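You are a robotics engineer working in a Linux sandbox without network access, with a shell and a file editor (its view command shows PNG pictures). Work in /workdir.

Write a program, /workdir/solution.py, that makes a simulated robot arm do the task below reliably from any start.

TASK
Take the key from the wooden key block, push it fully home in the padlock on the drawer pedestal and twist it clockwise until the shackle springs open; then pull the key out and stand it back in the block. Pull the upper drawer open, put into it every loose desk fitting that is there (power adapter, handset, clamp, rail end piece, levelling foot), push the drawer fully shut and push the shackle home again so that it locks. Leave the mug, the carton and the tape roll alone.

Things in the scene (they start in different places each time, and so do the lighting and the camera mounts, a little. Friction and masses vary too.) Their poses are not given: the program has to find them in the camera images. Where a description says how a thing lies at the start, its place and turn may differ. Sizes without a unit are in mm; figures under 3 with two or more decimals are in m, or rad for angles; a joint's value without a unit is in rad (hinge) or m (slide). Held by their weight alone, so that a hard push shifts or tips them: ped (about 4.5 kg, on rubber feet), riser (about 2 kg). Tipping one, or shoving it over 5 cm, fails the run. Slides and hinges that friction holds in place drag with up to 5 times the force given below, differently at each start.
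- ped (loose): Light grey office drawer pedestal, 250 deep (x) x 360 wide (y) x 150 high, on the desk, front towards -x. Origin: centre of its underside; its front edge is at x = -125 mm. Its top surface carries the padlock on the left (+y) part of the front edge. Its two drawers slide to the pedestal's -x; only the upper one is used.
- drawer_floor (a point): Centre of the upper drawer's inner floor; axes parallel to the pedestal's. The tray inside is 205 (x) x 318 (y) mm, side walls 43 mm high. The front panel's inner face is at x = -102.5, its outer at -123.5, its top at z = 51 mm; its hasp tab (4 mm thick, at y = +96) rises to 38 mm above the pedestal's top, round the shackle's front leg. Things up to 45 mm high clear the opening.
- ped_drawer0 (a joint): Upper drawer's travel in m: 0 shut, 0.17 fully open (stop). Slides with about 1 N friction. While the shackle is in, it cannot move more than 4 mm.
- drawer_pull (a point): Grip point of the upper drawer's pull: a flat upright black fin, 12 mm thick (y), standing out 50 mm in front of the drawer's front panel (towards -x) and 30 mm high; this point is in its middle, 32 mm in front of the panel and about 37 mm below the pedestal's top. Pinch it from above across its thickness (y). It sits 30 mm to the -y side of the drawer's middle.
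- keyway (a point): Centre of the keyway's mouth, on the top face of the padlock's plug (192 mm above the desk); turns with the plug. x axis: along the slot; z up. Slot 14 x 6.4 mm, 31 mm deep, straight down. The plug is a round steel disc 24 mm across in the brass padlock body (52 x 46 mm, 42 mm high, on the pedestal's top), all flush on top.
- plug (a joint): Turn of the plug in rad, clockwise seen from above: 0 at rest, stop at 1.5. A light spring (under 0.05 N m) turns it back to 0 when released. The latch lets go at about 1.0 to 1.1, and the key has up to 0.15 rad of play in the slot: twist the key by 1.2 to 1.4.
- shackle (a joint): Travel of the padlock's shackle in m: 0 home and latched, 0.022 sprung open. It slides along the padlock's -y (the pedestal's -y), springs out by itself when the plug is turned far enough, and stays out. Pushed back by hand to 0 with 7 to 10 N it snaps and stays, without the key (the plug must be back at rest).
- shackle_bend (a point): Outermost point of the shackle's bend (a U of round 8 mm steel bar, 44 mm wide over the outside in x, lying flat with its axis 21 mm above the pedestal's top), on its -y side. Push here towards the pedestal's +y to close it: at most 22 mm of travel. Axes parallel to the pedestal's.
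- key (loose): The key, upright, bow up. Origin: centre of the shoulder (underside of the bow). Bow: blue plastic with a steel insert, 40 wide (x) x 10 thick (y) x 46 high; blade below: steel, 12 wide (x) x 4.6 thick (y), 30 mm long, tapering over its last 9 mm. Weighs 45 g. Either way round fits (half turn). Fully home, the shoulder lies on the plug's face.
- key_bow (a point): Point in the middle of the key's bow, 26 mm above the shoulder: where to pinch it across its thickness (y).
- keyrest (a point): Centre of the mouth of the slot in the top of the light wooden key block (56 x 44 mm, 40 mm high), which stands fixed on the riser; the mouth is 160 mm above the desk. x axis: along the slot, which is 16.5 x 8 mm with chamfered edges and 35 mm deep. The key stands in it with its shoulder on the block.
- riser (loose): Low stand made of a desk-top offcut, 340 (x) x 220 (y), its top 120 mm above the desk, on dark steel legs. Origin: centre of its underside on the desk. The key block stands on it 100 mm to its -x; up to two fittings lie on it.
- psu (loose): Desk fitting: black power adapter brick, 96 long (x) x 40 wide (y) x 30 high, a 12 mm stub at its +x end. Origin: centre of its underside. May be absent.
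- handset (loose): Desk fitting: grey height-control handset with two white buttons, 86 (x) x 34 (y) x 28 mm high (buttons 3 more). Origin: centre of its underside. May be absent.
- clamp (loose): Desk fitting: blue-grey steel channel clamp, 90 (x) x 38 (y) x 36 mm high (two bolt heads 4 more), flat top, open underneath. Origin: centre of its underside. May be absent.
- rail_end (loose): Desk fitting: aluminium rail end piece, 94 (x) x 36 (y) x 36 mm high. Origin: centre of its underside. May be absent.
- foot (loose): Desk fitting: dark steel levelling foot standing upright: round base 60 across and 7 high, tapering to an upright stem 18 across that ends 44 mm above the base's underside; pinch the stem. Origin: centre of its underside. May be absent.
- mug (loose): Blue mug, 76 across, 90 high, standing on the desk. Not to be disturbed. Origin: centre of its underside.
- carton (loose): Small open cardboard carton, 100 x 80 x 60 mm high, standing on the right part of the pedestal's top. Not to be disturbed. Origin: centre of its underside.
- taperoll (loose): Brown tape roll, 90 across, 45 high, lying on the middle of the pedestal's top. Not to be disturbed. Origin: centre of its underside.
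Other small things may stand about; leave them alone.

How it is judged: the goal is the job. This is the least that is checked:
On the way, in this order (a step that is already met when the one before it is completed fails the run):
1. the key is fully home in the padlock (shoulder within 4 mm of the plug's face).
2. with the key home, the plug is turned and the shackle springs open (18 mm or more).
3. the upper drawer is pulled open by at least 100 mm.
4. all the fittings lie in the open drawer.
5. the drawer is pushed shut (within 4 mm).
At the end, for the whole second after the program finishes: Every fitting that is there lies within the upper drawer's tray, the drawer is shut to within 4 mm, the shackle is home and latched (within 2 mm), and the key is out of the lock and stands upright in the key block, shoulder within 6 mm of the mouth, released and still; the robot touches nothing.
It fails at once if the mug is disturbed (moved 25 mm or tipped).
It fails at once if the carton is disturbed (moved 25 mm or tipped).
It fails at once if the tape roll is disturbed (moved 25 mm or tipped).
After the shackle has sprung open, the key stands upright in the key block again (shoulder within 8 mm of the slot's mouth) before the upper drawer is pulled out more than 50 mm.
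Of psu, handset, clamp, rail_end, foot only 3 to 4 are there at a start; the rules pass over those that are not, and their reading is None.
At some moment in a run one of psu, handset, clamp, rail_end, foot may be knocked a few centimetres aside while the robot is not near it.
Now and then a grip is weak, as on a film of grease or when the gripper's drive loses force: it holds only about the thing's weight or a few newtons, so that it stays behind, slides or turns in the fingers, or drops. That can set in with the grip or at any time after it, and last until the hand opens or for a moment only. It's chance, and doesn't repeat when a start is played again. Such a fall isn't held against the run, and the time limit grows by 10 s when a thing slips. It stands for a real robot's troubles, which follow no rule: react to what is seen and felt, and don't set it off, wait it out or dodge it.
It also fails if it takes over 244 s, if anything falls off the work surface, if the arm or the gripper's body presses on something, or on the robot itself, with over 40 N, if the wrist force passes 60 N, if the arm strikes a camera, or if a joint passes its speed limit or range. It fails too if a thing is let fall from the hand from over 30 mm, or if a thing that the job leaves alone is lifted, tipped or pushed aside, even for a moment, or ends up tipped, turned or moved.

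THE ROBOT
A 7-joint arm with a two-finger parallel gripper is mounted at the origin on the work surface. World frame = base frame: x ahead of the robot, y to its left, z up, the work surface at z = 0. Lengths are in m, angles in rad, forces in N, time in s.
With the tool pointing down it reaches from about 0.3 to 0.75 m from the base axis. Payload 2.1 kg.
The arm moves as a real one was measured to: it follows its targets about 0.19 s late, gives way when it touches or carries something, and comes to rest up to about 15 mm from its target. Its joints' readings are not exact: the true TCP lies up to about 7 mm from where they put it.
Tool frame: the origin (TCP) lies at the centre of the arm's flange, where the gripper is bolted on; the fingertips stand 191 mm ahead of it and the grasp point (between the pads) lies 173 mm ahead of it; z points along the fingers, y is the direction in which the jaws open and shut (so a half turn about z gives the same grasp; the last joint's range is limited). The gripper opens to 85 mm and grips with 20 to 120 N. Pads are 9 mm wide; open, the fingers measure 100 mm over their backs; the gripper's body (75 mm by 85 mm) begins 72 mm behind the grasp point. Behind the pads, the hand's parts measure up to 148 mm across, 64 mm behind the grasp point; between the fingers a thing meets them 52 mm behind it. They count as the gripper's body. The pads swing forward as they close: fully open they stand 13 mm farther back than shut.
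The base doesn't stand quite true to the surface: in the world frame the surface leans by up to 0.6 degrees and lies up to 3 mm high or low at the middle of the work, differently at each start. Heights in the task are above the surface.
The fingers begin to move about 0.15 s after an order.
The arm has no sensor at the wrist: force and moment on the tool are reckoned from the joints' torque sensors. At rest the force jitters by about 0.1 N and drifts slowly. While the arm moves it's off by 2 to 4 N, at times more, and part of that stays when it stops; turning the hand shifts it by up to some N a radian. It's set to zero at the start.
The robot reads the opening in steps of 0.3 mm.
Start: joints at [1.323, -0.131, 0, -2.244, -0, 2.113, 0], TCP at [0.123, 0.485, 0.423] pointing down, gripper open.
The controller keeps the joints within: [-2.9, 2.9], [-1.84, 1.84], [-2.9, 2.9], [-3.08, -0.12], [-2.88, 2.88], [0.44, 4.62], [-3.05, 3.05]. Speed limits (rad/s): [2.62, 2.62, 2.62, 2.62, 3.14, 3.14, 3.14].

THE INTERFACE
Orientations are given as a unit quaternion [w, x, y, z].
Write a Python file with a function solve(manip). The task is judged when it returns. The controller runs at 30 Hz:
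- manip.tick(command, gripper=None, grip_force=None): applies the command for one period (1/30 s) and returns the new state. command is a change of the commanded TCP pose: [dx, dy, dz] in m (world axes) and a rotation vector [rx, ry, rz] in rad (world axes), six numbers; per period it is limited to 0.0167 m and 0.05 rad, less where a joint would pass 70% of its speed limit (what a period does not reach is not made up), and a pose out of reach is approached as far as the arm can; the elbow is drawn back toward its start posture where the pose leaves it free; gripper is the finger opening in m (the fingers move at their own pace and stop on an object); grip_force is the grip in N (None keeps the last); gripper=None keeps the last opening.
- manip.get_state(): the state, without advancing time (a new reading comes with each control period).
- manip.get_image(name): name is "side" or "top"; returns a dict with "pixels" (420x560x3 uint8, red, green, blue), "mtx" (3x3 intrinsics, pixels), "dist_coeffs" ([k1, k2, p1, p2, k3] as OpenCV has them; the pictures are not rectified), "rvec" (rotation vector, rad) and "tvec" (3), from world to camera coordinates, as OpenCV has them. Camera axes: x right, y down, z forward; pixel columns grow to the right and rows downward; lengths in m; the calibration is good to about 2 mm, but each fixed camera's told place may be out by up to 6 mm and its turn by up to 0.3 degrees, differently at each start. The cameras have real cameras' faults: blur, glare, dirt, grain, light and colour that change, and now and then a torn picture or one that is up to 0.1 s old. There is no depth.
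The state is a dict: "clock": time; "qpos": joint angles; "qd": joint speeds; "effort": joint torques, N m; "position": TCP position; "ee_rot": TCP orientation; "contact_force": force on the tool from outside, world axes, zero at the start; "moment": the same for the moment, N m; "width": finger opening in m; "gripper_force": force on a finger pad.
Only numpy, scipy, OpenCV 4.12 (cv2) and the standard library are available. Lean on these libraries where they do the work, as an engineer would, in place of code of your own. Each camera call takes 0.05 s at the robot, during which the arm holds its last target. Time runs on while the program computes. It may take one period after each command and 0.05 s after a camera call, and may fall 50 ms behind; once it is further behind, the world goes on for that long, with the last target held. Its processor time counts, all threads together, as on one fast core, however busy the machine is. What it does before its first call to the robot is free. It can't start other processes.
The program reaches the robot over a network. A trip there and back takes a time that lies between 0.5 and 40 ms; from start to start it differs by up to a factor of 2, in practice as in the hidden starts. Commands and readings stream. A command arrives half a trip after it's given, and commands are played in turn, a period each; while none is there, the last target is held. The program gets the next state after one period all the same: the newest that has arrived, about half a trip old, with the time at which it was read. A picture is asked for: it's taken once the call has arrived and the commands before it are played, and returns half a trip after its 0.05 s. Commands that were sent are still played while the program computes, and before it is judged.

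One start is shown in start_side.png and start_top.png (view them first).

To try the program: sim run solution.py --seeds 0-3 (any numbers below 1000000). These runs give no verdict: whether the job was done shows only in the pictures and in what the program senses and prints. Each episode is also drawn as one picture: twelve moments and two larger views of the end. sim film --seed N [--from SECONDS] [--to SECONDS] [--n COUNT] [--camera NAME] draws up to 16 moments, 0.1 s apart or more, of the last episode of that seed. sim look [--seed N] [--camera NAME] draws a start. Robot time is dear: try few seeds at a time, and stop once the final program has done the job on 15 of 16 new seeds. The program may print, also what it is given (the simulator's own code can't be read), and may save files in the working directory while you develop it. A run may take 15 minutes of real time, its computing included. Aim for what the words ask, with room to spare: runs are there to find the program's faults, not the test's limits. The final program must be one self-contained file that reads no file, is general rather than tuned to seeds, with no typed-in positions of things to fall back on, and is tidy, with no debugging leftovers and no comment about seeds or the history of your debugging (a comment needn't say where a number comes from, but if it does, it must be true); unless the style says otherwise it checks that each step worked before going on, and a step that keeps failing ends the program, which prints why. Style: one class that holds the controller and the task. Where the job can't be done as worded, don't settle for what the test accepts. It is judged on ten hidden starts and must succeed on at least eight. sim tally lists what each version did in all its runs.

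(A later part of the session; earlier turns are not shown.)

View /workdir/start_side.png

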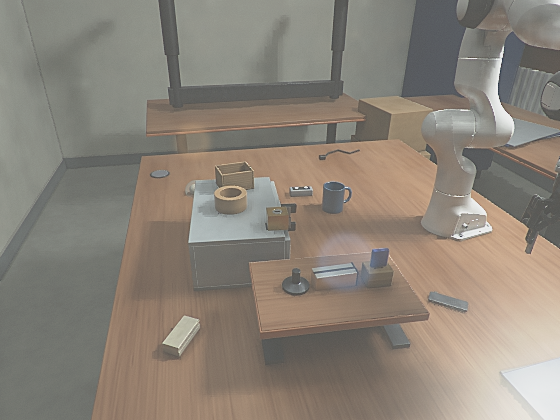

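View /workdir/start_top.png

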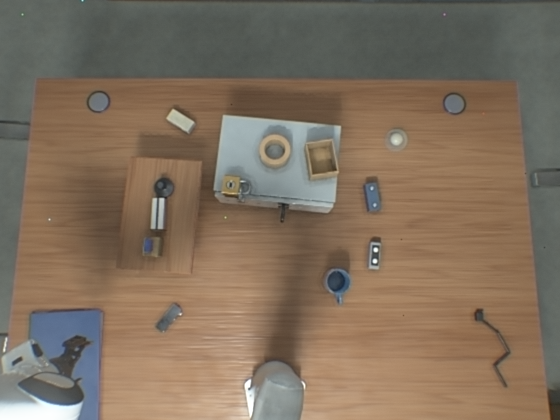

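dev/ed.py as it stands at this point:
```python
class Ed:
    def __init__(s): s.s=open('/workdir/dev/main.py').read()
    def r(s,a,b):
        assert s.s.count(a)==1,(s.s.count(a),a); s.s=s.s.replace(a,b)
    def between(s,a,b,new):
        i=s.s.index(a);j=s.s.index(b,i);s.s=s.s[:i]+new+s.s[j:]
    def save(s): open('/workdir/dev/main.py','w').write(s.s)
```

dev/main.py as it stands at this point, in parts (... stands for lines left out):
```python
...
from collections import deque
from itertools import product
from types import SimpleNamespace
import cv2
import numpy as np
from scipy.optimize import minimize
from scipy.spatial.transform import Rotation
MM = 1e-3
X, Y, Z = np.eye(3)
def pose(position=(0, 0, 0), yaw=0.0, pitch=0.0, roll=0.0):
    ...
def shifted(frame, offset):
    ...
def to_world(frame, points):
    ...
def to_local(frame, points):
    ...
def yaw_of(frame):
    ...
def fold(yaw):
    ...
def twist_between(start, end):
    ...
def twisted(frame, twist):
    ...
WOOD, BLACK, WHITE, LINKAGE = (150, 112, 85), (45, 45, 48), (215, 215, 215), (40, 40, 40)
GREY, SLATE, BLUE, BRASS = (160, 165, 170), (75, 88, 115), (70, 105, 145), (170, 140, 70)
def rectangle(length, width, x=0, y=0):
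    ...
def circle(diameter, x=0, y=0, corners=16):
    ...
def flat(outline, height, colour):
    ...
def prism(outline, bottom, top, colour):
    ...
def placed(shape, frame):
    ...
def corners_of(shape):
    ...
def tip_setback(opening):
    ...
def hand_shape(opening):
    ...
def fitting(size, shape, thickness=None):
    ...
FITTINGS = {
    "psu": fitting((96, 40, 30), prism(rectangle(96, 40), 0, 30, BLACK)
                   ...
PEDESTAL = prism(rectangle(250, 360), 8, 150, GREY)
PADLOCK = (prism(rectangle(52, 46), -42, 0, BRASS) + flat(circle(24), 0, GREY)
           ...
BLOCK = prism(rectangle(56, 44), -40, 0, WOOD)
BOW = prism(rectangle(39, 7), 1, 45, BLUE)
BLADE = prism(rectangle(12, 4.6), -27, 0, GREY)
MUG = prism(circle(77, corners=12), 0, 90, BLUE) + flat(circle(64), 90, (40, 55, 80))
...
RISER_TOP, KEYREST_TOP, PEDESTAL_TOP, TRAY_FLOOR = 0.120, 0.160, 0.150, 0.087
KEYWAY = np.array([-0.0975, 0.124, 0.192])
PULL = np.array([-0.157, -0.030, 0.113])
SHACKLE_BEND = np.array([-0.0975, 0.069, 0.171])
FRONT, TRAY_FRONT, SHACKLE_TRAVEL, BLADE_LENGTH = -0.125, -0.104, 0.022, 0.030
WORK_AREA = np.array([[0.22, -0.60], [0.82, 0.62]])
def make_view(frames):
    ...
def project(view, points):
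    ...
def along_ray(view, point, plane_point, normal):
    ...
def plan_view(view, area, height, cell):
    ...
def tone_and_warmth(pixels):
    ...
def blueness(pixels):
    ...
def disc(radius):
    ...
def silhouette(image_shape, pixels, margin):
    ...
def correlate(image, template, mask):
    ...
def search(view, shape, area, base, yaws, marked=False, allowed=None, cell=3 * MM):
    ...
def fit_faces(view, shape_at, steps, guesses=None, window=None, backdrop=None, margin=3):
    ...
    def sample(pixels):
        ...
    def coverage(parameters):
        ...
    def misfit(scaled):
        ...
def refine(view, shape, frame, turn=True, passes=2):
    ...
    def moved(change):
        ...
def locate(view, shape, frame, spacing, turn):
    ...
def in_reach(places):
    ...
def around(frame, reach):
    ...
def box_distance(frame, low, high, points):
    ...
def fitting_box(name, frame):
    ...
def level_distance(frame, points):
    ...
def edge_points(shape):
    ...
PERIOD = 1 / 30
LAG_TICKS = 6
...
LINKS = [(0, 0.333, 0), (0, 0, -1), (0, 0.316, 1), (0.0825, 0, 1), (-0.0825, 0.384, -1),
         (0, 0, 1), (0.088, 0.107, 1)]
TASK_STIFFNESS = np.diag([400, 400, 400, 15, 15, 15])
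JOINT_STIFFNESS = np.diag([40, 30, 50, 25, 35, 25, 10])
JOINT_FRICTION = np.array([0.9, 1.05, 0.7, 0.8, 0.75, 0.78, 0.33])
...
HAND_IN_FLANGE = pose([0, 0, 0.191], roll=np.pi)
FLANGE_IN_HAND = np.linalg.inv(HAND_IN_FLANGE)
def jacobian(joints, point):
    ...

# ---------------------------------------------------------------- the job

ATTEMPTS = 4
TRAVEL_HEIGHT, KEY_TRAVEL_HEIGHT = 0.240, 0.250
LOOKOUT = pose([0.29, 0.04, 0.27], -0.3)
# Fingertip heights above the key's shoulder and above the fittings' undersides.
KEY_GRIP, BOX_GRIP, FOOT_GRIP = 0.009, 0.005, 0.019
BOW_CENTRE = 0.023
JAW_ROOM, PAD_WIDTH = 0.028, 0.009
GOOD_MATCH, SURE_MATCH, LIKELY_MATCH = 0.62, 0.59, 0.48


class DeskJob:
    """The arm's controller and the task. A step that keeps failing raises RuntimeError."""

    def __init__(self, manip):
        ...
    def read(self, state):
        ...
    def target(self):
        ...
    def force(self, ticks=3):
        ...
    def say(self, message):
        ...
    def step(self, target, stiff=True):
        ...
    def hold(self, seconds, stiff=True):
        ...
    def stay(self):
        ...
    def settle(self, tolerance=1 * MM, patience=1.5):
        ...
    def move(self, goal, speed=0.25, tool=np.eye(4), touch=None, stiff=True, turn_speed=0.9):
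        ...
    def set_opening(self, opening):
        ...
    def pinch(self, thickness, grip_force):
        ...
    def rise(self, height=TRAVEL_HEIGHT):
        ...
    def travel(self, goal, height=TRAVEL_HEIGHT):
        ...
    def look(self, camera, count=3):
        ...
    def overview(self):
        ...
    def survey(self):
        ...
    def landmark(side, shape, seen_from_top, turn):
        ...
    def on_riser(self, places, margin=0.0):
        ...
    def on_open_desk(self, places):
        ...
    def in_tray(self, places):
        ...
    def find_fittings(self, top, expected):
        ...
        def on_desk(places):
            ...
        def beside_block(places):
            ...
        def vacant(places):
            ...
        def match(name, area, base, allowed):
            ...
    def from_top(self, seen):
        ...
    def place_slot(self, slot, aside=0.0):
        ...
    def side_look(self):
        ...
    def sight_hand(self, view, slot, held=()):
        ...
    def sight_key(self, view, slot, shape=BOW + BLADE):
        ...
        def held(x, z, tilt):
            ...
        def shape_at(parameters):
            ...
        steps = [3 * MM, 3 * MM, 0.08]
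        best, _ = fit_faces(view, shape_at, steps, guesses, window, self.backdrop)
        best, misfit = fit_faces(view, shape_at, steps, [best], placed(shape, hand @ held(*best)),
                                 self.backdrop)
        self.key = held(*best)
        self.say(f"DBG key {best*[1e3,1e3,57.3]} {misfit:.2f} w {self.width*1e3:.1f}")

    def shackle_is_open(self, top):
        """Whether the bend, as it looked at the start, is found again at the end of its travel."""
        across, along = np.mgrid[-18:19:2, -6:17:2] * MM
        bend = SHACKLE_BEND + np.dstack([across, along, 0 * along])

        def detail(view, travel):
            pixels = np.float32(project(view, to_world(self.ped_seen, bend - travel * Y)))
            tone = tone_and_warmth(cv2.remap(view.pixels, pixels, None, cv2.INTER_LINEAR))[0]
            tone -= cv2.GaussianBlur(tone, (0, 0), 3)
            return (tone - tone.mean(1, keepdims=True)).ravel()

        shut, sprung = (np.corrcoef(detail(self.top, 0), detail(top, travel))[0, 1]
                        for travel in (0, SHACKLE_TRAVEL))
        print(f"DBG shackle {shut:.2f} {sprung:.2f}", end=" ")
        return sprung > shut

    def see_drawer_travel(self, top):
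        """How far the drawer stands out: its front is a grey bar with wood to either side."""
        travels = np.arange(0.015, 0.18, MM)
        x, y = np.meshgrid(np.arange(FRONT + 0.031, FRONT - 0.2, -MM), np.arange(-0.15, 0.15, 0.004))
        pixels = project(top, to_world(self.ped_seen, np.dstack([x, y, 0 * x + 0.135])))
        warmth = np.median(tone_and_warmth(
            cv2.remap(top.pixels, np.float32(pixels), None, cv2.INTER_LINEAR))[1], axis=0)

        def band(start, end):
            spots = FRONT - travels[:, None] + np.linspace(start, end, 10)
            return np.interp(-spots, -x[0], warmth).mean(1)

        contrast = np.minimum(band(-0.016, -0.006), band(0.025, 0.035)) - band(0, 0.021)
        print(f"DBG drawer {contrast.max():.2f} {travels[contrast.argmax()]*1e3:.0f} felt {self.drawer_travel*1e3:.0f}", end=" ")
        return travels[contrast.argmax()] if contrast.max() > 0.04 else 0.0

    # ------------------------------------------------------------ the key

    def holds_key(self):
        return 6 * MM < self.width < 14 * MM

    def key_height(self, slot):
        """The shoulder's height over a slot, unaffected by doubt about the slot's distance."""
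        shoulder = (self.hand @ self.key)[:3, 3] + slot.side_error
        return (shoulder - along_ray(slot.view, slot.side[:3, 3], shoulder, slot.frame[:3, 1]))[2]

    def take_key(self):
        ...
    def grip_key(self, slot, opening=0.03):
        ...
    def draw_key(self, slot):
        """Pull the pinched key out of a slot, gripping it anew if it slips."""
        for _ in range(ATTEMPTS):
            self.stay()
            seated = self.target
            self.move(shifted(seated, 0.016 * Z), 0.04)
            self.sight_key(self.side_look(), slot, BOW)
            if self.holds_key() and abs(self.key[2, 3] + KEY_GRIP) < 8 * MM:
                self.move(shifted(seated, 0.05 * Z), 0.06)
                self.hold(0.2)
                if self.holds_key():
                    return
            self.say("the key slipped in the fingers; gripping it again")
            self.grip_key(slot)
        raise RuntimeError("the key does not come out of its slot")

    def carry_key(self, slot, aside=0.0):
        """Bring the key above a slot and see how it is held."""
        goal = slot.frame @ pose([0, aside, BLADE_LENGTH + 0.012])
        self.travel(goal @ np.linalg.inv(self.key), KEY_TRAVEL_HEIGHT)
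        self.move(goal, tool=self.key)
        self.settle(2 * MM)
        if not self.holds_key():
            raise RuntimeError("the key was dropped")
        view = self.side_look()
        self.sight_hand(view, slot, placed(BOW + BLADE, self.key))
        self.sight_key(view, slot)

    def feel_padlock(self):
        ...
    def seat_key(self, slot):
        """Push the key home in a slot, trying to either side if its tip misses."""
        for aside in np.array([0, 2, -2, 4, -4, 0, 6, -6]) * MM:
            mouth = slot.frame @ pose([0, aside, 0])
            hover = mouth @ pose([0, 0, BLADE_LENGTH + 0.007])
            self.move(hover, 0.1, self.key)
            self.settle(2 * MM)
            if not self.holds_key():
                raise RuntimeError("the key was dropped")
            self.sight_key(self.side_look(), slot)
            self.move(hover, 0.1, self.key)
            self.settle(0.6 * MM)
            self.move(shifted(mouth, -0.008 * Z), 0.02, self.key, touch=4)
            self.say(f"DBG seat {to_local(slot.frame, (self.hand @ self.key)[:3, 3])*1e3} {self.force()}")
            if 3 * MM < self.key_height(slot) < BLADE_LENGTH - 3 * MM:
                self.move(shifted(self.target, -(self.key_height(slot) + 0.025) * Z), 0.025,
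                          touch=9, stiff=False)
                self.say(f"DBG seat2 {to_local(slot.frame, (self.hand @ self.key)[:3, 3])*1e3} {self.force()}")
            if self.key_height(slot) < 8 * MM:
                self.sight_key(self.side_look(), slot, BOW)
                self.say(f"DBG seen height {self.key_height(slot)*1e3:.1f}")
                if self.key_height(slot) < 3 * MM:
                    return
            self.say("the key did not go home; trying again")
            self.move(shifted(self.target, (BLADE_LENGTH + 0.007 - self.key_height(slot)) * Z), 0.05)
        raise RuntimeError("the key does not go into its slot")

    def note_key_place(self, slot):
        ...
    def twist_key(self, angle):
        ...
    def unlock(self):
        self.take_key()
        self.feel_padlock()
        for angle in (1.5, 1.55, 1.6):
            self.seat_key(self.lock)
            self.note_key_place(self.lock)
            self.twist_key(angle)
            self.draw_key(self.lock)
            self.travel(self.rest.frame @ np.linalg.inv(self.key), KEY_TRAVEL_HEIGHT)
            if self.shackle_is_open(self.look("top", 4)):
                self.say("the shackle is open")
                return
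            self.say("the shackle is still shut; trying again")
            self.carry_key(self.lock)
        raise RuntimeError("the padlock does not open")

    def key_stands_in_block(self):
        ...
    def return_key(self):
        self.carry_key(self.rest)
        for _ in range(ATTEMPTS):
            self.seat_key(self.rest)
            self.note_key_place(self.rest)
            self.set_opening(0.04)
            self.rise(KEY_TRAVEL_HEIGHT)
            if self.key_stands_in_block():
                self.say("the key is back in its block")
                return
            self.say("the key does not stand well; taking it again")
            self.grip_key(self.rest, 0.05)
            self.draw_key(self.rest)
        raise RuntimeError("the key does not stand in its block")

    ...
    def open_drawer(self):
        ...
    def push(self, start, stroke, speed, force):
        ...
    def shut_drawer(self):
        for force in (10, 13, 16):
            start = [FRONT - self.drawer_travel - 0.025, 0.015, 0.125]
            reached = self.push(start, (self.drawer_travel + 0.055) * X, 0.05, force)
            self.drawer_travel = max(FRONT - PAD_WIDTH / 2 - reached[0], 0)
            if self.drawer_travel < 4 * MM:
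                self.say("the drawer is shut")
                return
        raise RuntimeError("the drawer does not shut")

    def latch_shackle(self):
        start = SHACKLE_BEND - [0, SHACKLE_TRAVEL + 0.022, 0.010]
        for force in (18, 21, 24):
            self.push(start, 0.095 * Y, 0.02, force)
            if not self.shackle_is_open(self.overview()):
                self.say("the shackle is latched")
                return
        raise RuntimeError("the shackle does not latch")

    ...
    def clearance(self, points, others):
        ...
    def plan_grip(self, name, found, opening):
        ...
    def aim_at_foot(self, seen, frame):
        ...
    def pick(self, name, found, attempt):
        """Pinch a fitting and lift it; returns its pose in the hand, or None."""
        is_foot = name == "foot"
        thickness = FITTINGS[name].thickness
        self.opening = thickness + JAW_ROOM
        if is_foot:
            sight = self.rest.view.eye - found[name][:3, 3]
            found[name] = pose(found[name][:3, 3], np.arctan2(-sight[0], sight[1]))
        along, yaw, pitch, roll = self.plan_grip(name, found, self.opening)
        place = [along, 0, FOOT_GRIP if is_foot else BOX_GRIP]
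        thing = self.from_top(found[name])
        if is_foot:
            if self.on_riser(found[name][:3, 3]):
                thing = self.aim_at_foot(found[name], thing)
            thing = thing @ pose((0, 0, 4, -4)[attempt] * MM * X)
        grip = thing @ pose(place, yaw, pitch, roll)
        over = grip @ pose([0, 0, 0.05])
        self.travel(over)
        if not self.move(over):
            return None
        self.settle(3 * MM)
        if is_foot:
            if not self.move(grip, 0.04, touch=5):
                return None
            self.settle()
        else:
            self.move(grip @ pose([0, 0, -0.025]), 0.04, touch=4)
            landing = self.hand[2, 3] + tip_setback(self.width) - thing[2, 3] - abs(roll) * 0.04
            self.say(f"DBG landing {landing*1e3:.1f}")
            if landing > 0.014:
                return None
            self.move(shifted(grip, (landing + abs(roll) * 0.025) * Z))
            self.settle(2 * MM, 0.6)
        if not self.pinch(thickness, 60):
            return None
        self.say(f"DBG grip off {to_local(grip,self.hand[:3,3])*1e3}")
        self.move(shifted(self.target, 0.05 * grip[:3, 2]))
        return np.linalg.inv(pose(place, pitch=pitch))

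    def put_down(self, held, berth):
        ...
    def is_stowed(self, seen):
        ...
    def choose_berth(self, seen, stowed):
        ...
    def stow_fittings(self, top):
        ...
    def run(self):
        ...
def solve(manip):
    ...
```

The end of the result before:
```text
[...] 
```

```bash
cd /workdir/dev; cp main.py main_dbg.py; python3 - <<'E'
from ed import *; import re; e=Ed()
e.r('''    def shackle_is_open(self, top):
        """Whether the bend, as it looked at the start, is found again at the end of its travel."""''','''    def see_shackle_travel(self, top):
        """How far out the shackle's bend, as it looked at the start, is found again."""''')
e.between("        shut, sprung = (","    def see_drawer_travel",'''        latched = detail(self.top, 0)
        return max(np.arange(-6, 27) * MM,
                   key=lambda travel: np.corrcoef(latched, detail(top, travel))[0, 1])

''')
e.r('''            if self.shackle_is_open(self.look("top", 4)):
                self.say("the shackle is open")''','''            travel = self.see_shackle_travel(self.look("top", 4))
            if travel > 0.7 * SHACKLE_TRAVEL:
                self.say(f"the shackle is open by {travel / MM:.0f} mm")''')
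e.r('''            if not self.shackle_is_open(self.overview()):
                self.say("the shackle is latched")
                return
''','''            travel = self.see_shackle_travel(self.overview())
            if travel < 2.5 * MM:
                self.say(f"the shackle is latched, seen at {travel / MM:.0f} mm")
                return
            self.say("the shackle is still out; pushing again")
''')
e.r('''            if self.drawer_travel < 4 * MM:
                self.say("the drawer is shut")
                return
''','''            if self.drawer_travel < 4 * MM:
                self.say(f"the drawer is shut, felt at {self.drawer_travel / MM:.0f} mm")
                return
            self.say("the drawer stopped short; pushing again")
''')
e.r("FRONT - PAD_WIDTH / 2 - reached[0]","FRONT - FINGER_EDGE - reached[0]")
e.r("JAW_ROOM, PAD_WIDTH = 0.028, 0.009","JAW_ROOM = 0.028\nFINGER_EDGE = 0.0055")
e.r("        return travels[contrast.argmax()] if contrast.max() > 0.04 else 0.0","        # A gap too narrow to show the tray is taken to be half of the narrowest that does.\n        return travels[contrast.argmax()] if contrast.max() > 0.08 else travels[0] / 2")
e.r("np.arange(0.015, 0.18, MM)","np.arange(0.02, 0.18, MM)")
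e.r("landing > 0.014","landing > 0.016");e.r("0.005, 0.019","0.005, 0.021")
e.r('''            mouth = slot.frame @ pose([0, aside, 0])
''','''            if not self.holds_key():
                self.regrip_key(slot)
            mouth = slot.frame @ pose([0, aside, 0])
''')
e.r('''            if not self.holds_key():
                raise RuntimeError("the key was dropped")
            self.sight_key(self.side_look(), slot)
''','''            self.sight_key(self.side_look(), slot)
''')
e.r("if 3 * MM < self.key_height(slot) < BLADE_LENGTH - 3 * MM:","if not self.holds_key():\n                continue\n            if 3 * MM < self.key_height(slot) < BLADE_LENGTH - 3 * MM:")
e.r('''            if self.key_height(slot) < 8 * MM:''','''            if self.key_height(slot) < BLADE_LENGTH - 8 * MM:''')
e.r('''            self.move(shifted(self.target, (BLADE_LENGTH + 0.007 - self.key_height(slot)) * Z), 0.05)
''','''            if self.key_height(slot) < BLADE_LENGTH - 8 * MM and self.key_has_slid():
                self.regrip_key(slot)
            else:
                self.move(shifted(self.target, (KEY_HOVER - self.key_height(slot)) * Z), 0.05)
''')
e.r("pose([0, 0, BLADE_LENGTH + 0.007])","pose(KEY_HOVER * Z)")
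e.r("BOW_CENTRE = 0.023","BOW_CENTRE, KEY_HOVER = 0.023, BLADE_LENGTH + 0.007")
e.r("abs(self.key[2, 3] + KEY_GRIP) < 8 * MM:","not self.key_has_slid():")
e.r("    def key_height(",'''    def key_has_slid(self):
        return abs(self.key[2, 3] + KEY_GRIP) > 9 * MM

    def key_height(''')
e.r("    def carry_key(",'''    def regrip_key(self, slot):
        self.say("the key slipped at the slot; gripping it again")
        self.grip_key(slot, 0.05)
        self.draw_key(slot)

    def carry_key(''')
e.r('''            self.say("the key does not stand well; taking it again")
            self.grip_key(self.rest, 0.05)
            self.draw_key(self.rest)
''','''            self.regrip_key(self.rest)
''')
e.r("0.016 * Z), 0.04)","0.02 * Z), 0.04)")
e.s=''.join(l for l in e.s.splitlines(True) if 'DBG' not in l)
e.save()
E
cat main.py | sed -n '1,520p'
```

```bash
cd /workdir/dev; sed -n '521,$p' main.py | head -c 29000; 
```

```bash
cd /workdir/dev; tail -n 110 main.py; awk 'length>100{print FNR": "$0}' main.py
```

```text
"""Unlock the pedestal, put the loose desk fittings in its upper drawer and lock it again.

Things are found by template search in the top picture and refined by fitting their faces.
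Touch and the side camera then tie the pictures to the arm's own coordinates.
Lengths are in metres, except in the shape tables, which are in millimetres.
"""
from collections import deque
from itertools import product
from types import SimpleNamespace

import cv2
import numpy as np
from scipy.optimize import minimize
from scipy.spatial.transform import Rotation

MM = 1e-3
X, Y, Z = np.eye(3)


# ---------------------------------------------------------------- poses (4x4 matrices)

def pose(position=(0, 0, 0), yaw=0.0, pitch=0.0, roll=0.0):
    frame = np.eye(4)
    frame[:3, :3] = Rotation.from_euler("ZYX", [yaw, pitch, roll]).as_matrix()
    frame[:3, 3] = position
    return frame


def shifted(frame, offset):
    """The frame moved by an offset in world axes."""
    moved = frame.copy()
    moved[:3, 3] += offset
    return moved


def to_world(frame, points):
    return np.asarray(points) @ frame[:3, :3].T + frame[:3, 3]


def to_local(frame, points):
    return (np.asarray(points) - frame[:3, 3]) @ frame[:3, :3]


def yaw_of(frame):
    return np.arctan2(-frame[0, 1], frame[1, 1])


def fold(yaw):
    """The yaw, or its half turn, whichever is nearer to zero."""
    return (yaw + np.pi / 2) % np.pi - np.pi / 2


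def twist_between(start, end):
    turn = Rotation.from_matrix(end[:3, :3] @ start[:3, :3].T).as_rotvec()
    return np.r_[end[:3, 3] - start[:3, 3], turn]


def twisted(frame, twist):
    moved = shifted(frame, twist[:3])
    moved[:3, :3] = Rotation.from_rotvec(twist[3:]).as_matrix() @ frame[:3, :3]
    return moved


# ---------------------------------------------------------------- shapes
# A shape is a list of (corners, rough colour) faces, later ones hiding earlier ones.

WOOD, BLACK, WHITE, LINKAGE = (150, 112, 85), (45, 45, 48), (215, 215, 215), (40, 40, 40)
GREY, SLATE, BLUE, BRASS = (160, 165, 170), (75, 88, 115), (70, 105, 145), (170, 140, 70)


def rectangle(length, width, x=0, y=0):
    return np.array([[1, 1], [-1, 1], [-1, -1], [1, -1]]) * [length / 2, width / 2] + [x, y]


def circle(diameter, x=0, y=0, corners=16):
    angles = np.arange(corners) * 2 * np.pi / corners
    return np.c_[np.cos(angles), np.sin(angles)] * diameter / 2 + [x, y]


def flat(outline, height, colour):
    return [(np.c_[outline, np.full(len(outline), height)] * MM, colour)]


def prism(outline, bottom, top, colour):
    (low, _), (high, _) = flat(outline, bottom, colour) + flat(outline, top, colour)
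    sides = [np.array([low[i - 1], low[i], high[i], high[i - 1]]) for i in range(len(low))]
    return [(face, colour) for face in sides + [high]]


def placed(shape, frame):
    return [(to_world(frame, corners), colour) for corners, colour in shape]


def corners_of(shape):
    return np.vstack([corners for corners, _ in shape])


def tip_setback(opening):
    return 13 * MM * (max(opening, 0) / 0.085) ** 2.7


def hand_shape(opening):
    """The parts of the hand behind a held thing, and those before it, as seen from +y."""
    gap, tip = opening / MM / 2, tip_setback(opening) / MM
    pad = prism(rectangle(9, 7, 0, gap + 3.5), tip, tip + 50, GREY)
    back = prism(rectangle(15, 7, 0, gap + 10.5), tip + 20, tip + 58, LINKAGE)
    profile = np.array([[tip + 55, gap + 4], [112, 8], [122, 56], [106, 64], [tip + 57, gap + 29]])
    knuckle = np.array([[tip + 62, gap + 2], [112, 4], [112, 18], [tip + 62, gap + 14]])
    link = placed(prism(profile, -14, 14, LINKAGE) + prism(knuckle, -19, 19, LINKAGE),
                  pose(pitch=-np.pi / 2))
    body = prism(rectangle(36, 50), 75, 115, LINKAGE) + prism(circle(80, corners=8), 115, 180, LINKAGE)
    return placed(link + back + pad, pose(yaw=np.pi)), pad + back + link + body


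def fitting(size, shape, thickness=None):
    return SimpleNamespace(size=np.array(size) * MM, shape=shape,
                           thickness=(thickness or size[1]) * MM)


FITTINGS = {
    "psu": fitting((96, 40, 30), prism(rectangle(96, 40), 0, 30, BLACK)
                   + flat(rectangle(50, 27), 30, WHITE)),
    "handset": fitting((86, 34, 28), prism(rectangle(86, 34), 0, 28, GREY)
                       + flat(rectangle(68, 22), 28, BLACK)
                       + flat(circle(15, -18), 31, WHITE) + flat(circle(15, 18), 31, WHITE)),
    "clamp": fitting((90, 38, 36), prism(rectangle(90, 38), 0, 36, SLATE)
                     + flat(circle(12, -28), 40, WHITE) + flat(circle(12, 28), 40, WHITE)),
    "rail_end": fitting((94, 36, 36), prism(rectangle(94, 36), 0, 36, GREY)
                        + flat(rectangle(94, 6), 36, BLACK)),
    "foot": fitting((60, 60, 44), prism(circle(61, corners=10), 0, 7, BLACK)
                    + prism(circle(19, corners=6), 12, 44, BLACK), thickness=18),
}
PEDESTAL = prism(rectangle(250, 360), 8, 150, GREY)
PADLOCK = (prism(rectangle(52, 46), -42, 0, BRASS) + flat(circle(24), 0, GREY)
           + flat(rectangle(14, 6.4), 0, BLACK))
BLOCK = prism(rectangle(56, 44), -40, 0, WOOD)
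BOW = prism(rectangle(39, 7), 1, 45, BLUE)
BLADE = prism(rectangle(12, 4.6), -27, 0, GREY)
MUG = prism(circle(77, corners=12), 0, 90, BLUE) + flat(circle(64), 90, (40, 55, 80))

# Heights above the desk, and places in the pedestal's frame with the drawer shut.
RISER_TOP, KEYREST_TOP, PEDESTAL_TOP, TRAY_FLOOR = 0.120, 0.160, 0.150, 0.087
KEYWAY = np.array([-0.0975, 0.124, 0.192])
PULL = np.array([-0.157, -0.030, 0.113])
SHACKLE_BEND = np.array([-0.0975, 0.069, 0.171])
FRONT, TRAY_FRONT, SHACKLE_TRAVEL, BLADE_LENGTH = -0.125, -0.104, 0.022, 0.030
WORK_AREA = np.array([[0.22, -0.60], [0.82, 0.62]])


# ---------------------------------------------------------------- vision

def make_view(frames):
    """Merge pictures from one camera into a rectified view with its projection matrix."""
    stack = np.array([frame["pixels"] for frame in frames])
    pixels = stack.sum(0, dtype=np.float32)
    if len(frames) > 2:
        pixels = (pixels - stack.min(0) - stack.max(0)) / (len(frames) - 2)
    else:
        pixels /= len(frames)
    camera = frames[0]
    if np.any(camera["dist_coeffs"]):
        maps = cv2.initUndistortRectifyMap(camera["mtx"], camera["dist_coeffs"], None,
                                           camera["mtx"], pixels.shape[1::-1], cv2.CV_32FC1)
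        pixels = cv2.remap(pixels, *maps, cv2.INTER_CUBIC).clip(0, 255)
    turn = cv2.Rodrigues(camera["rvec"])[0]
    return SimpleNamespace(pixels=pixels, matrix=camera["mtx"] @ np.c_[turn, camera["tvec"]],
                           eye=-turn.T @ camera["tvec"])


def project(view, points):
    image = points @ view.matrix[:, :3].T + view.matrix[:, 3]
    return image[..., :2] / image[..., 2:]


def along_ray(view, point, plane_point, normal):
    """Where the line of sight through a point meets a plane."""
    ray = point - view.eye
    return view.eye + ray * ((plane_point - view.eye) @ normal) / (ray @ normal)


def plan_view(view, area, height, cell):
    """The picture laid onto a level plane; columns run along x and rows along y."""
    low, high = np.asarray(area)
    grid = np.array([[cell, 0, low[0]], [0, cell, low[1]], [0, 0, height], [0, 0, 1]])
    size = np.round((high - low) / cell).astype(int)
    return cv2.warpPerspective(view.pixels, view.matrix @ grid, size,
                               flags=cv2.INTER_LINEAR | cv2.WARP_INVERSE_MAP,
                               borderMode=cv2.BORDER_REPLICATE)


def tone_and_warmth(pixels):
    """Log brightness and log red-to-blue ratio: light only adds a constant to either."""
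    red, green, blue = cv2.split(np.log(pixels + 20))
    return (red + green + blue) / 3, red - blue


def blueness(pixels):
    red, green, blue = cv2.split(pixels)
    return ((blue - np.maximum(red, green)) / (blue + green + 40)).clip(0)


def disc(radius):
    return cv2.getStructuringElement(cv2.MORPH_ELLIPSE, (2 * radius + 1,) * 2)


def silhouette(image_shape, pixels, margin):
    mask = np.zeros(image_shape, np.uint8)
    cv2.fillConvexPoly(mask, cv2.convexHull(np.int32(pixels.round())), 1)
    return cv2.dilate(mask, disc(margin))


def correlate(image, template, mask):
    """Masked normalised correlation, damped where the image has far less contrast."""
    weights = np.float32(mask) / np.count_nonzero(mask)
    template = template - np.sum(weights * template)
    contrast = np.sum(weights * template ** 2)
    image = image - image.mean()
    variance = cv2.filter2D(image ** 2, -1, weights) - cv2.filter2D(image, -1, weights) ** 2
    covariance = cv2.filter2D(image, -1, weights * template)
    return (covariance / np.sqrt(contrast * (variance + 0.04 * contrast))).clip(0)


def search(view, shape, area, base, yaws, marked=False, allowed=None, cell=3 * MM):
    """Best match (score, pose) of a shape standing at height `base` within an area.

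    The outline is matched by its colour against the wood. Brightness is matched too: on the
    top face alone if that is `marked`. `allowed` may rule out some of the positions.
    """
    tops = [face for face in shape if np.ptp(face[0][:, 2]) == 0]
    outline = tops[0][0]
    tone, warmth = tone_and_warmth(plan_view(view, area, base + outline[0, 2], cell))
    rows, columns = np.indices(tone.shape)
    places = np.dstack([area[0][0] + columns * cell, area[0][1] + rows * cell, 0 * rows + base])
    valid = allowed(places) if allowed else True
    best = (-1.0, None)
    for yaw in yaws:
        turn = pose(yaw=yaw)
        half = np.ceil(abs(to_world(turn, outline)[:, :2]).max(0) / cell).astype(int) + 4
        size = 2 * half + 1
        canvas = np.full((*size[::-1] * 3, 4), (*WOOD, 0), np.uint8)
        for corners, colour in placed(tops, turn):
            corners = (corners[:, :2] / cell + half) * 3 + 1
            cv2.fillConvexPoly(canvas, np.int32(corners * 16), (*colour, 1), shift=4)
        canvas = cv2.resize(np.float32(canvas), size, interpolation=cv2.INTER_AREA)
        expected = tone_and_warmth(cv2.GaussianBlur(canvas[..., :3], (0, 0), 0.8))
        wide = cv2.dilate(canvas[..., 3], disc(4)) > 0.5
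        scores = (0.35 * correlate(tone, expected[0], canvas[..., 3] > 0.9 if marked else wide)
                  + 0.65 * correlate(warmth, expected[1], wide)) * valid
        _, score, _, (column, row) = cv2.minMaxLoc(scores)
        if score > best[0]:
            best = score, pose(places[row, column], yaw)
    return best


def fit_faces(view, shape_at, steps, guesses=None, window=None, backdrop=None, margin=3):
    """Parameters for which shape_at(parameters) best explains the picture, and the misfit.

    Each face, and each sector of the background, may take any colour, so the light does not
    matter. `window` is a shape that bounds the pixels used, and `backdrop` is the picture
    without the thing. The misfit is the share of the pixels' variance left unexplained.
    """
    fine = 5
    steps = np.asarray(steps, float)
    guesses = np.array([0 * steps] if guesses is None else guesses)
    outline = project(view, corners_of(window or shape_at(guesses[0])))
    low = np.floor(outline.min(0)).astype(int) - margin - 2
    size = np.ceil(outline.max(0)).astype(int) + margin + 3 - low
    rows, columns = np.nonzero(silhouette(size[::-1], outline - low, margin))

    def sample(pixels):
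        return cv2.getRectSubPix(pixels, size, low + (size - 1) / 2)[rows, columns].astype(float)

    colours = sample(view.pixels)
    if backdrop is None:
        behind = colours.mean(0, keepdims=True)
    else:
        gain = np.median((view.pixels[::8, ::8] + 5) / (backdrop[::8, ::8] + 5), axis=(0, 1))
        behind = sample(backdrop) * gain
    # Shadows change brightness more than hue, so brightness is given less weight.
    colours, behind = (rgb - 0.6 * rgb.mean(1, keepdims=True) for rgb in (colours, behind))
    variance = np.sum((colours - behind) ** 2) + 1
    bearing = np.arctan2(rows - rows.mean(), columns - columns.mean())
    sectors = np.exp(6 * np.cos(bearing[:, None] - np.arange(8) * np.pi / 4))
    sectors /= sectors.sum(1, keepdims=True)

    def coverage(parameters):
        labels = np.zeros(size[::-1] * fine, np.uint8)
        count = 1
        for corners, colour in shape_at(parameters):
            polygon = np.int32(((project(view, corners) - low + 0.5) * fine - 0.5) * 16)
            if cv2.contourArea(polygon, oriented=True) < 0:
                count += colour != LINKAGE
                cv2.fillConvexPoly(labels, polygon, 1 if colour == LINKAGE else count, shift=4)
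        layers = [cv2.resize(cv2.compare(labels, label + 1, cv2.CMP_EQ), size,
                             interpolation=cv2.INTER_AREA) for label in range(count)]
        return np.atleast_3d(cv2.GaussianBlur(np.float32(cv2.merge(layers)) / 255, (5, 5), 0.6))

    def misfit(scaled):
        faces = coverage(scaled * steps)[rows, columns]
        uncovered = 1 - faces.sum(1, keepdims=True)
        basis, wanted = np.c_[faces, sectors * uncovered], colours - uncovered * behind
        gram = basis.T @ basis + 0.05 * np.eye(basis.shape[1])
        return np.sum((wanted - basis @ np.linalg.solve(gram, basis.T @ wanted)) ** 2) / variance

    start = min(guesses / steps, key=misfit)
    simplex = start + np.vstack([np.full(len(steps), -0.3), np.eye(len(steps))])
    result = minimize(misfit, start, method="Nelder-Mead", options=dict(
        initial_simplex=simplex, xatol=0.08, fatol=1e-3, maxfev=45 * len(steps)))
    return result.x * steps, result.fun


def refine(view, shape, frame, turn=True, passes=2):
    """The frame moved in its plane so that the shape fits the picture, and the misfit."""
    steps = [3 * MM, 3 * MM, 0.08] if turn else [3 * MM, 3 * MM]

    def moved(change):
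        return frame @ pose([*change[:2], 0], *change[2:])

    for _ in range(passes):
        change, misfit = fit_faces(view, lambda change: placed(shape, moved(change)), steps)
        frame = moved(change)
    return frame, misfit


def locate(view, shape, frame, spacing, turn):
    """Like refine, for a frame that may be out by three times `spacing` in x and y."""
    grid = np.array(list(product(range(-3, 4), repeat=2))) * spacing
    offset, _ = fit_faces(view, lambda xy: placed(shape, shifted(frame, [*xy, 0])),
                          np.array(spacing) / 2, grid, placed(shape, frame), margin=7)
    return refine(view, shape, shifted(frame, [*offset, 0]), turn)[0]


def in_reach(places):
    radius = np.linalg.norm(places[..., :2], axis=-1)
    return (radius > 0.34) & (radius < 0.82) & (places[..., 0] > 0.28)


def around(frame, reach):
    return np.array([frame[:2, 3] - reach, frame[:2, 3] + reach])


# ---------------------------------------------------------------- clearances

def box_distance(frame, low, high, points):
    """Signed distance of points from a box given in a frame."""
    local = to_local(frame, points)
    beyond = np.maximum(low - local, local - high)
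    return np.linalg.norm(beyond.clip(0), axis=-1) + beyond.max(-1).clip(None, 0)


def fitting_box(name, frame):
    size = FITTINGS[name].size
    return frame, size * [-0.5, -0.5, 0], size * [0.5, 0.5, 1]


def level_distance(frame, points):
    return np.linalg.norm(points[..., :2] - frame[:2, 3], axis=-1)


def edge_points(shape):
    points = [np.linspace(corners, np.roll(corners, 1, 0), 4).reshape(-1, 3) for corners, _ in shape]
    return np.unique(np.vstack(points).round(4), axis=0)


# ---------------------------------------------------------------- arm model

PERIOD = 1 / 30
LAG_TICKS = 6
# Modified Denavit-Hartenberg rows: a, d, sin(alpha).
LINKS = [(0, 0.333, 0), (0, 0, -1), (0, 0.316, 1), (0.0825, 0, 1), (-0.0825, 0.384, -1),
         (0, 0, 1), (0.088, 0.107, 1)]
TASK_STIFFNESS = np.diag([400, 400, 400, 15, 15, 15])
JOINT_STIFFNESS = np.diag([40, 30, 50, 25, 35, 25, 10])
JOINT_FRICTION = np.array([0.9, 1.05, 0.7, 0.8, 0.75, 0.78, 0.33])
# The hand frame lies between the shut fingertips: z towards the wrist, jaws along y.
HAND_IN_FLANGE = pose([0, 0, 0.191], roll=np.pi)
FLANGE_IN_HAND = np.linalg.inv(HAND_IN_FLANGE)


def jacobian(joints, point):
    frame, axes, origins = np.eye(4), [], []
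    for (a, d, sin_a), cos_q, sin_q in zip(LINKS, np.cos(joints), np.sin(joints)):
        cos_a = 1 - abs(sin_a)
        frame = frame @ [[cos_q, -sin_q, 0, a], [sin_q * cos_a, cos_q * cos_a, -sin_a, -d * sin_a],
                         [sin_q * sin_a, cos_q * sin_a, cos_a, d * cos_a], [0, 0, 0, 1]]
        axes.append(frame[:3, 2])
        origins.append(frame[:3, 3])
    return np.c_[np.cross(axes, point - origins), axes].T


# ---------------------------------------------------------------- the job

ATTEMPTS = 4
TRAVEL_HEIGHT, KEY_TRAVEL_HEIGHT = 0.240, 0.250
LOOKOUT = pose([0.29, 0.04, 0.27], -0.3)
# Fingertip heights above the key's shoulder and above the fittings' undersides.
KEY_GRIP, BOX_GRIP, FOOT_GRIP = 0.009, 0.005, 0.021
BOW_CENTRE, KEY_HOVER = 0.023, BLADE_LENGTH + 0.007
JAW_ROOM = 0.028
FINGER_EDGE = 0.0055
GOOD_MATCH, SURE_MATCH, LIKELY_MATCH = 0.62, 0.59, 0.48


class DeskJob:
    """The arm's controller and the task. A step that keeps failing raises RuntimeError."""

    def __init__(self, manip):
        self.manip = manip
        self.forces = deque(maxlen=10)
        self.read(manip.get_state())
        self.command = self.hand @ FLANGE_IN_HAND
        self.targets = deque([self.hand] * (LAG_TICKS + 1), maxlen=LAG_TICKS + 1)
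        self.trim = np.zeros(6)
        self.assist = np.zeros(7)
        self.breakaway = np.zeros(7)
        self.opening, self.grip_force = 0.085, 60
        self.drawer_travel = 0.0

    # ------------------------------------------------------------ controller

    def read(self, state):
        self.state = state
        flange = pose(state["position"])
        flange[:3, :3] = Rotation.from_quat(state["ee_rot"], scalar_first=True).as_matrix()
        self.hand = flange @ HAND_IN_FLANGE
        self.width = state["width"]
        self.forces.append(np.array(state["contact_force"]))
        self.jacobian = jacobian(state["qpos"], self.hand[:3, 3])
        self.velocity = self.jacobian[:3] @ state["qd"]

    @property
    def target(self):
        return self.targets[-1]

    def force(self, ticks=3):
        return np.mean(list(self.forces)[-ticks:], axis=0)

    def say(self, message):
        print(f"[{self.state['clock']:5.1f} s] {message}")

    def step(self, target, stiff=True):
        """One period towards a hand pose. When stiff, stuck joints are urged on."""
        planned = twist_between(self.target, target) / PERIOD
        self.targets.append(target)
        inverse = np.linalg.pinv(self.jacobian)
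        speeds = np.asarray(self.state["qd"])
        urge = np.zeros(7)
        if stiff:
            error = twist_between(self.hand, self.targets[0])
            due = twist_between(self.targets[0], self.targets[1]) / PERIOD
            urge = (inverse @ error + 0.13 * (inverse @ due - speeds)) / 0.0026
            stuck = np.exp(-abs(speeds) / 0.012)
            self.breakaway = (self.breakaway + 1.7 * PERIOD * urge.clip(-1, 1) * stuck).clip(-1, 1)
        else:
            self.breakaway *= 0.9
        self.assist += 0.75 * ((inverse @ planned / 0.008 + urge).clip(-1, 1) - self.assist)
        at_flange = self.jacobian.copy()
        at_flange[:3] += np.cross(at_flange[3:].T, self.state["position"] - self.hand[:3, 3]).T
        stiffness = at_flange.T @ TASK_STIFFNESS @ at_flange + JOINT_STIFFNESS
        torque = JOINT_FRICTION * (0.9 * self.assist + self.breakaway)
        offset = self.trim + self.jacobian @ np.linalg.solve(stiffness, torque)
        change = twist_between(self.command, twisted(target, offset) @ FLANGE_IN_HAND)
        # Stay below the controller's own limits, so that the commanded pose remains known.
        change /= max(1, np.linalg.norm(change[:3]) / 0.016, np.linalg.norm(change[3:]) / 0.048,
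                      abs(inverse @ change).max() / 0.05)
        self.command = twisted(self.command, change)
        self.read(self.manip.tick(change, self.opening, self.grip_force))

    def hold(self, seconds, stiff=True):
        for _ in range(round(seconds / PERIOD)):
            self.step(self.target, stiff)

    def stay(self):
        """Take the present pose as the target."""
        self.targets.extend([self.hand] * len(self.targets))

    def settle(self, tolerance=1 * MM, patience=1.5):
        """Wait in free space until the target is reached, trimming away the arm's sag."""
        bound = np.repeat([0.003, 0.01], 3)
        for tick in range(round(patience / PERIOD)):
            self.step(self.target)
            error = twist_between(self.hand, self.target)
            if tick >= LAG_TICKS:
                self.trim += 1.5 * PERIOD * error.clip(-bound, bound)
            miss = np.linalg.norm(error * np.repeat([1, 0.1], 3))
            if miss < tolerance and np.linalg.norm(self.velocity) < 5 * tolerance:
                break

    def move(self, goal, speed=0.25, tool=np.eye(4), touch=None, stiff=True, turn_speed=0.9):
        """Take a frame carried by the hand straight to a goal; False if something blocks it.

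        With `touch`, the move is at constant speed and ends when that force holds it up.
        """
        start, to_hand = self.target @ tool, np.linalg.inv(tool)
        twist = twist_between(start, goal)
        distance, angle = np.linalg.norm(twist[:3]), np.linalg.norm(twist[3:])
        heading = twist[:3] / max(distance, 1e-9)
        seconds = max(distance / speed, angle / turn_speed, 2.4 * distance ** 0.5, angle ** 0.5)
        ticks = int(seconds / PERIOD) + 1
        tare = self.force(10)
        for tick in range(1, ticks + 1 + (LAG_TICKS + 2 if touch else 0)):
            share = min(tick / ticks, 1)
            if not touch:
                share = share ** 2 * (3 - 2 * share)
            self.step(twisted(start, share * twist) @ to_hand, stiff)
            resistance = (tare - self.force()) @ heading
            stalled = tick > LAG_TICKS + 2 and self.velocity @ heading < 0.25 * speed
            if resistance > (touch or 12) + 7 or (touch and stalled and resistance > touch):
                self.stay()
                return False
        return True

    def set_opening(self, opening):
        self.opening = opening
        for _ in range(30):
            self.step(self.target, stiff=False)
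            if abs(self.width - opening) < 2 * MM:
                break

    def pinch(self, thickness, grip_force):
```

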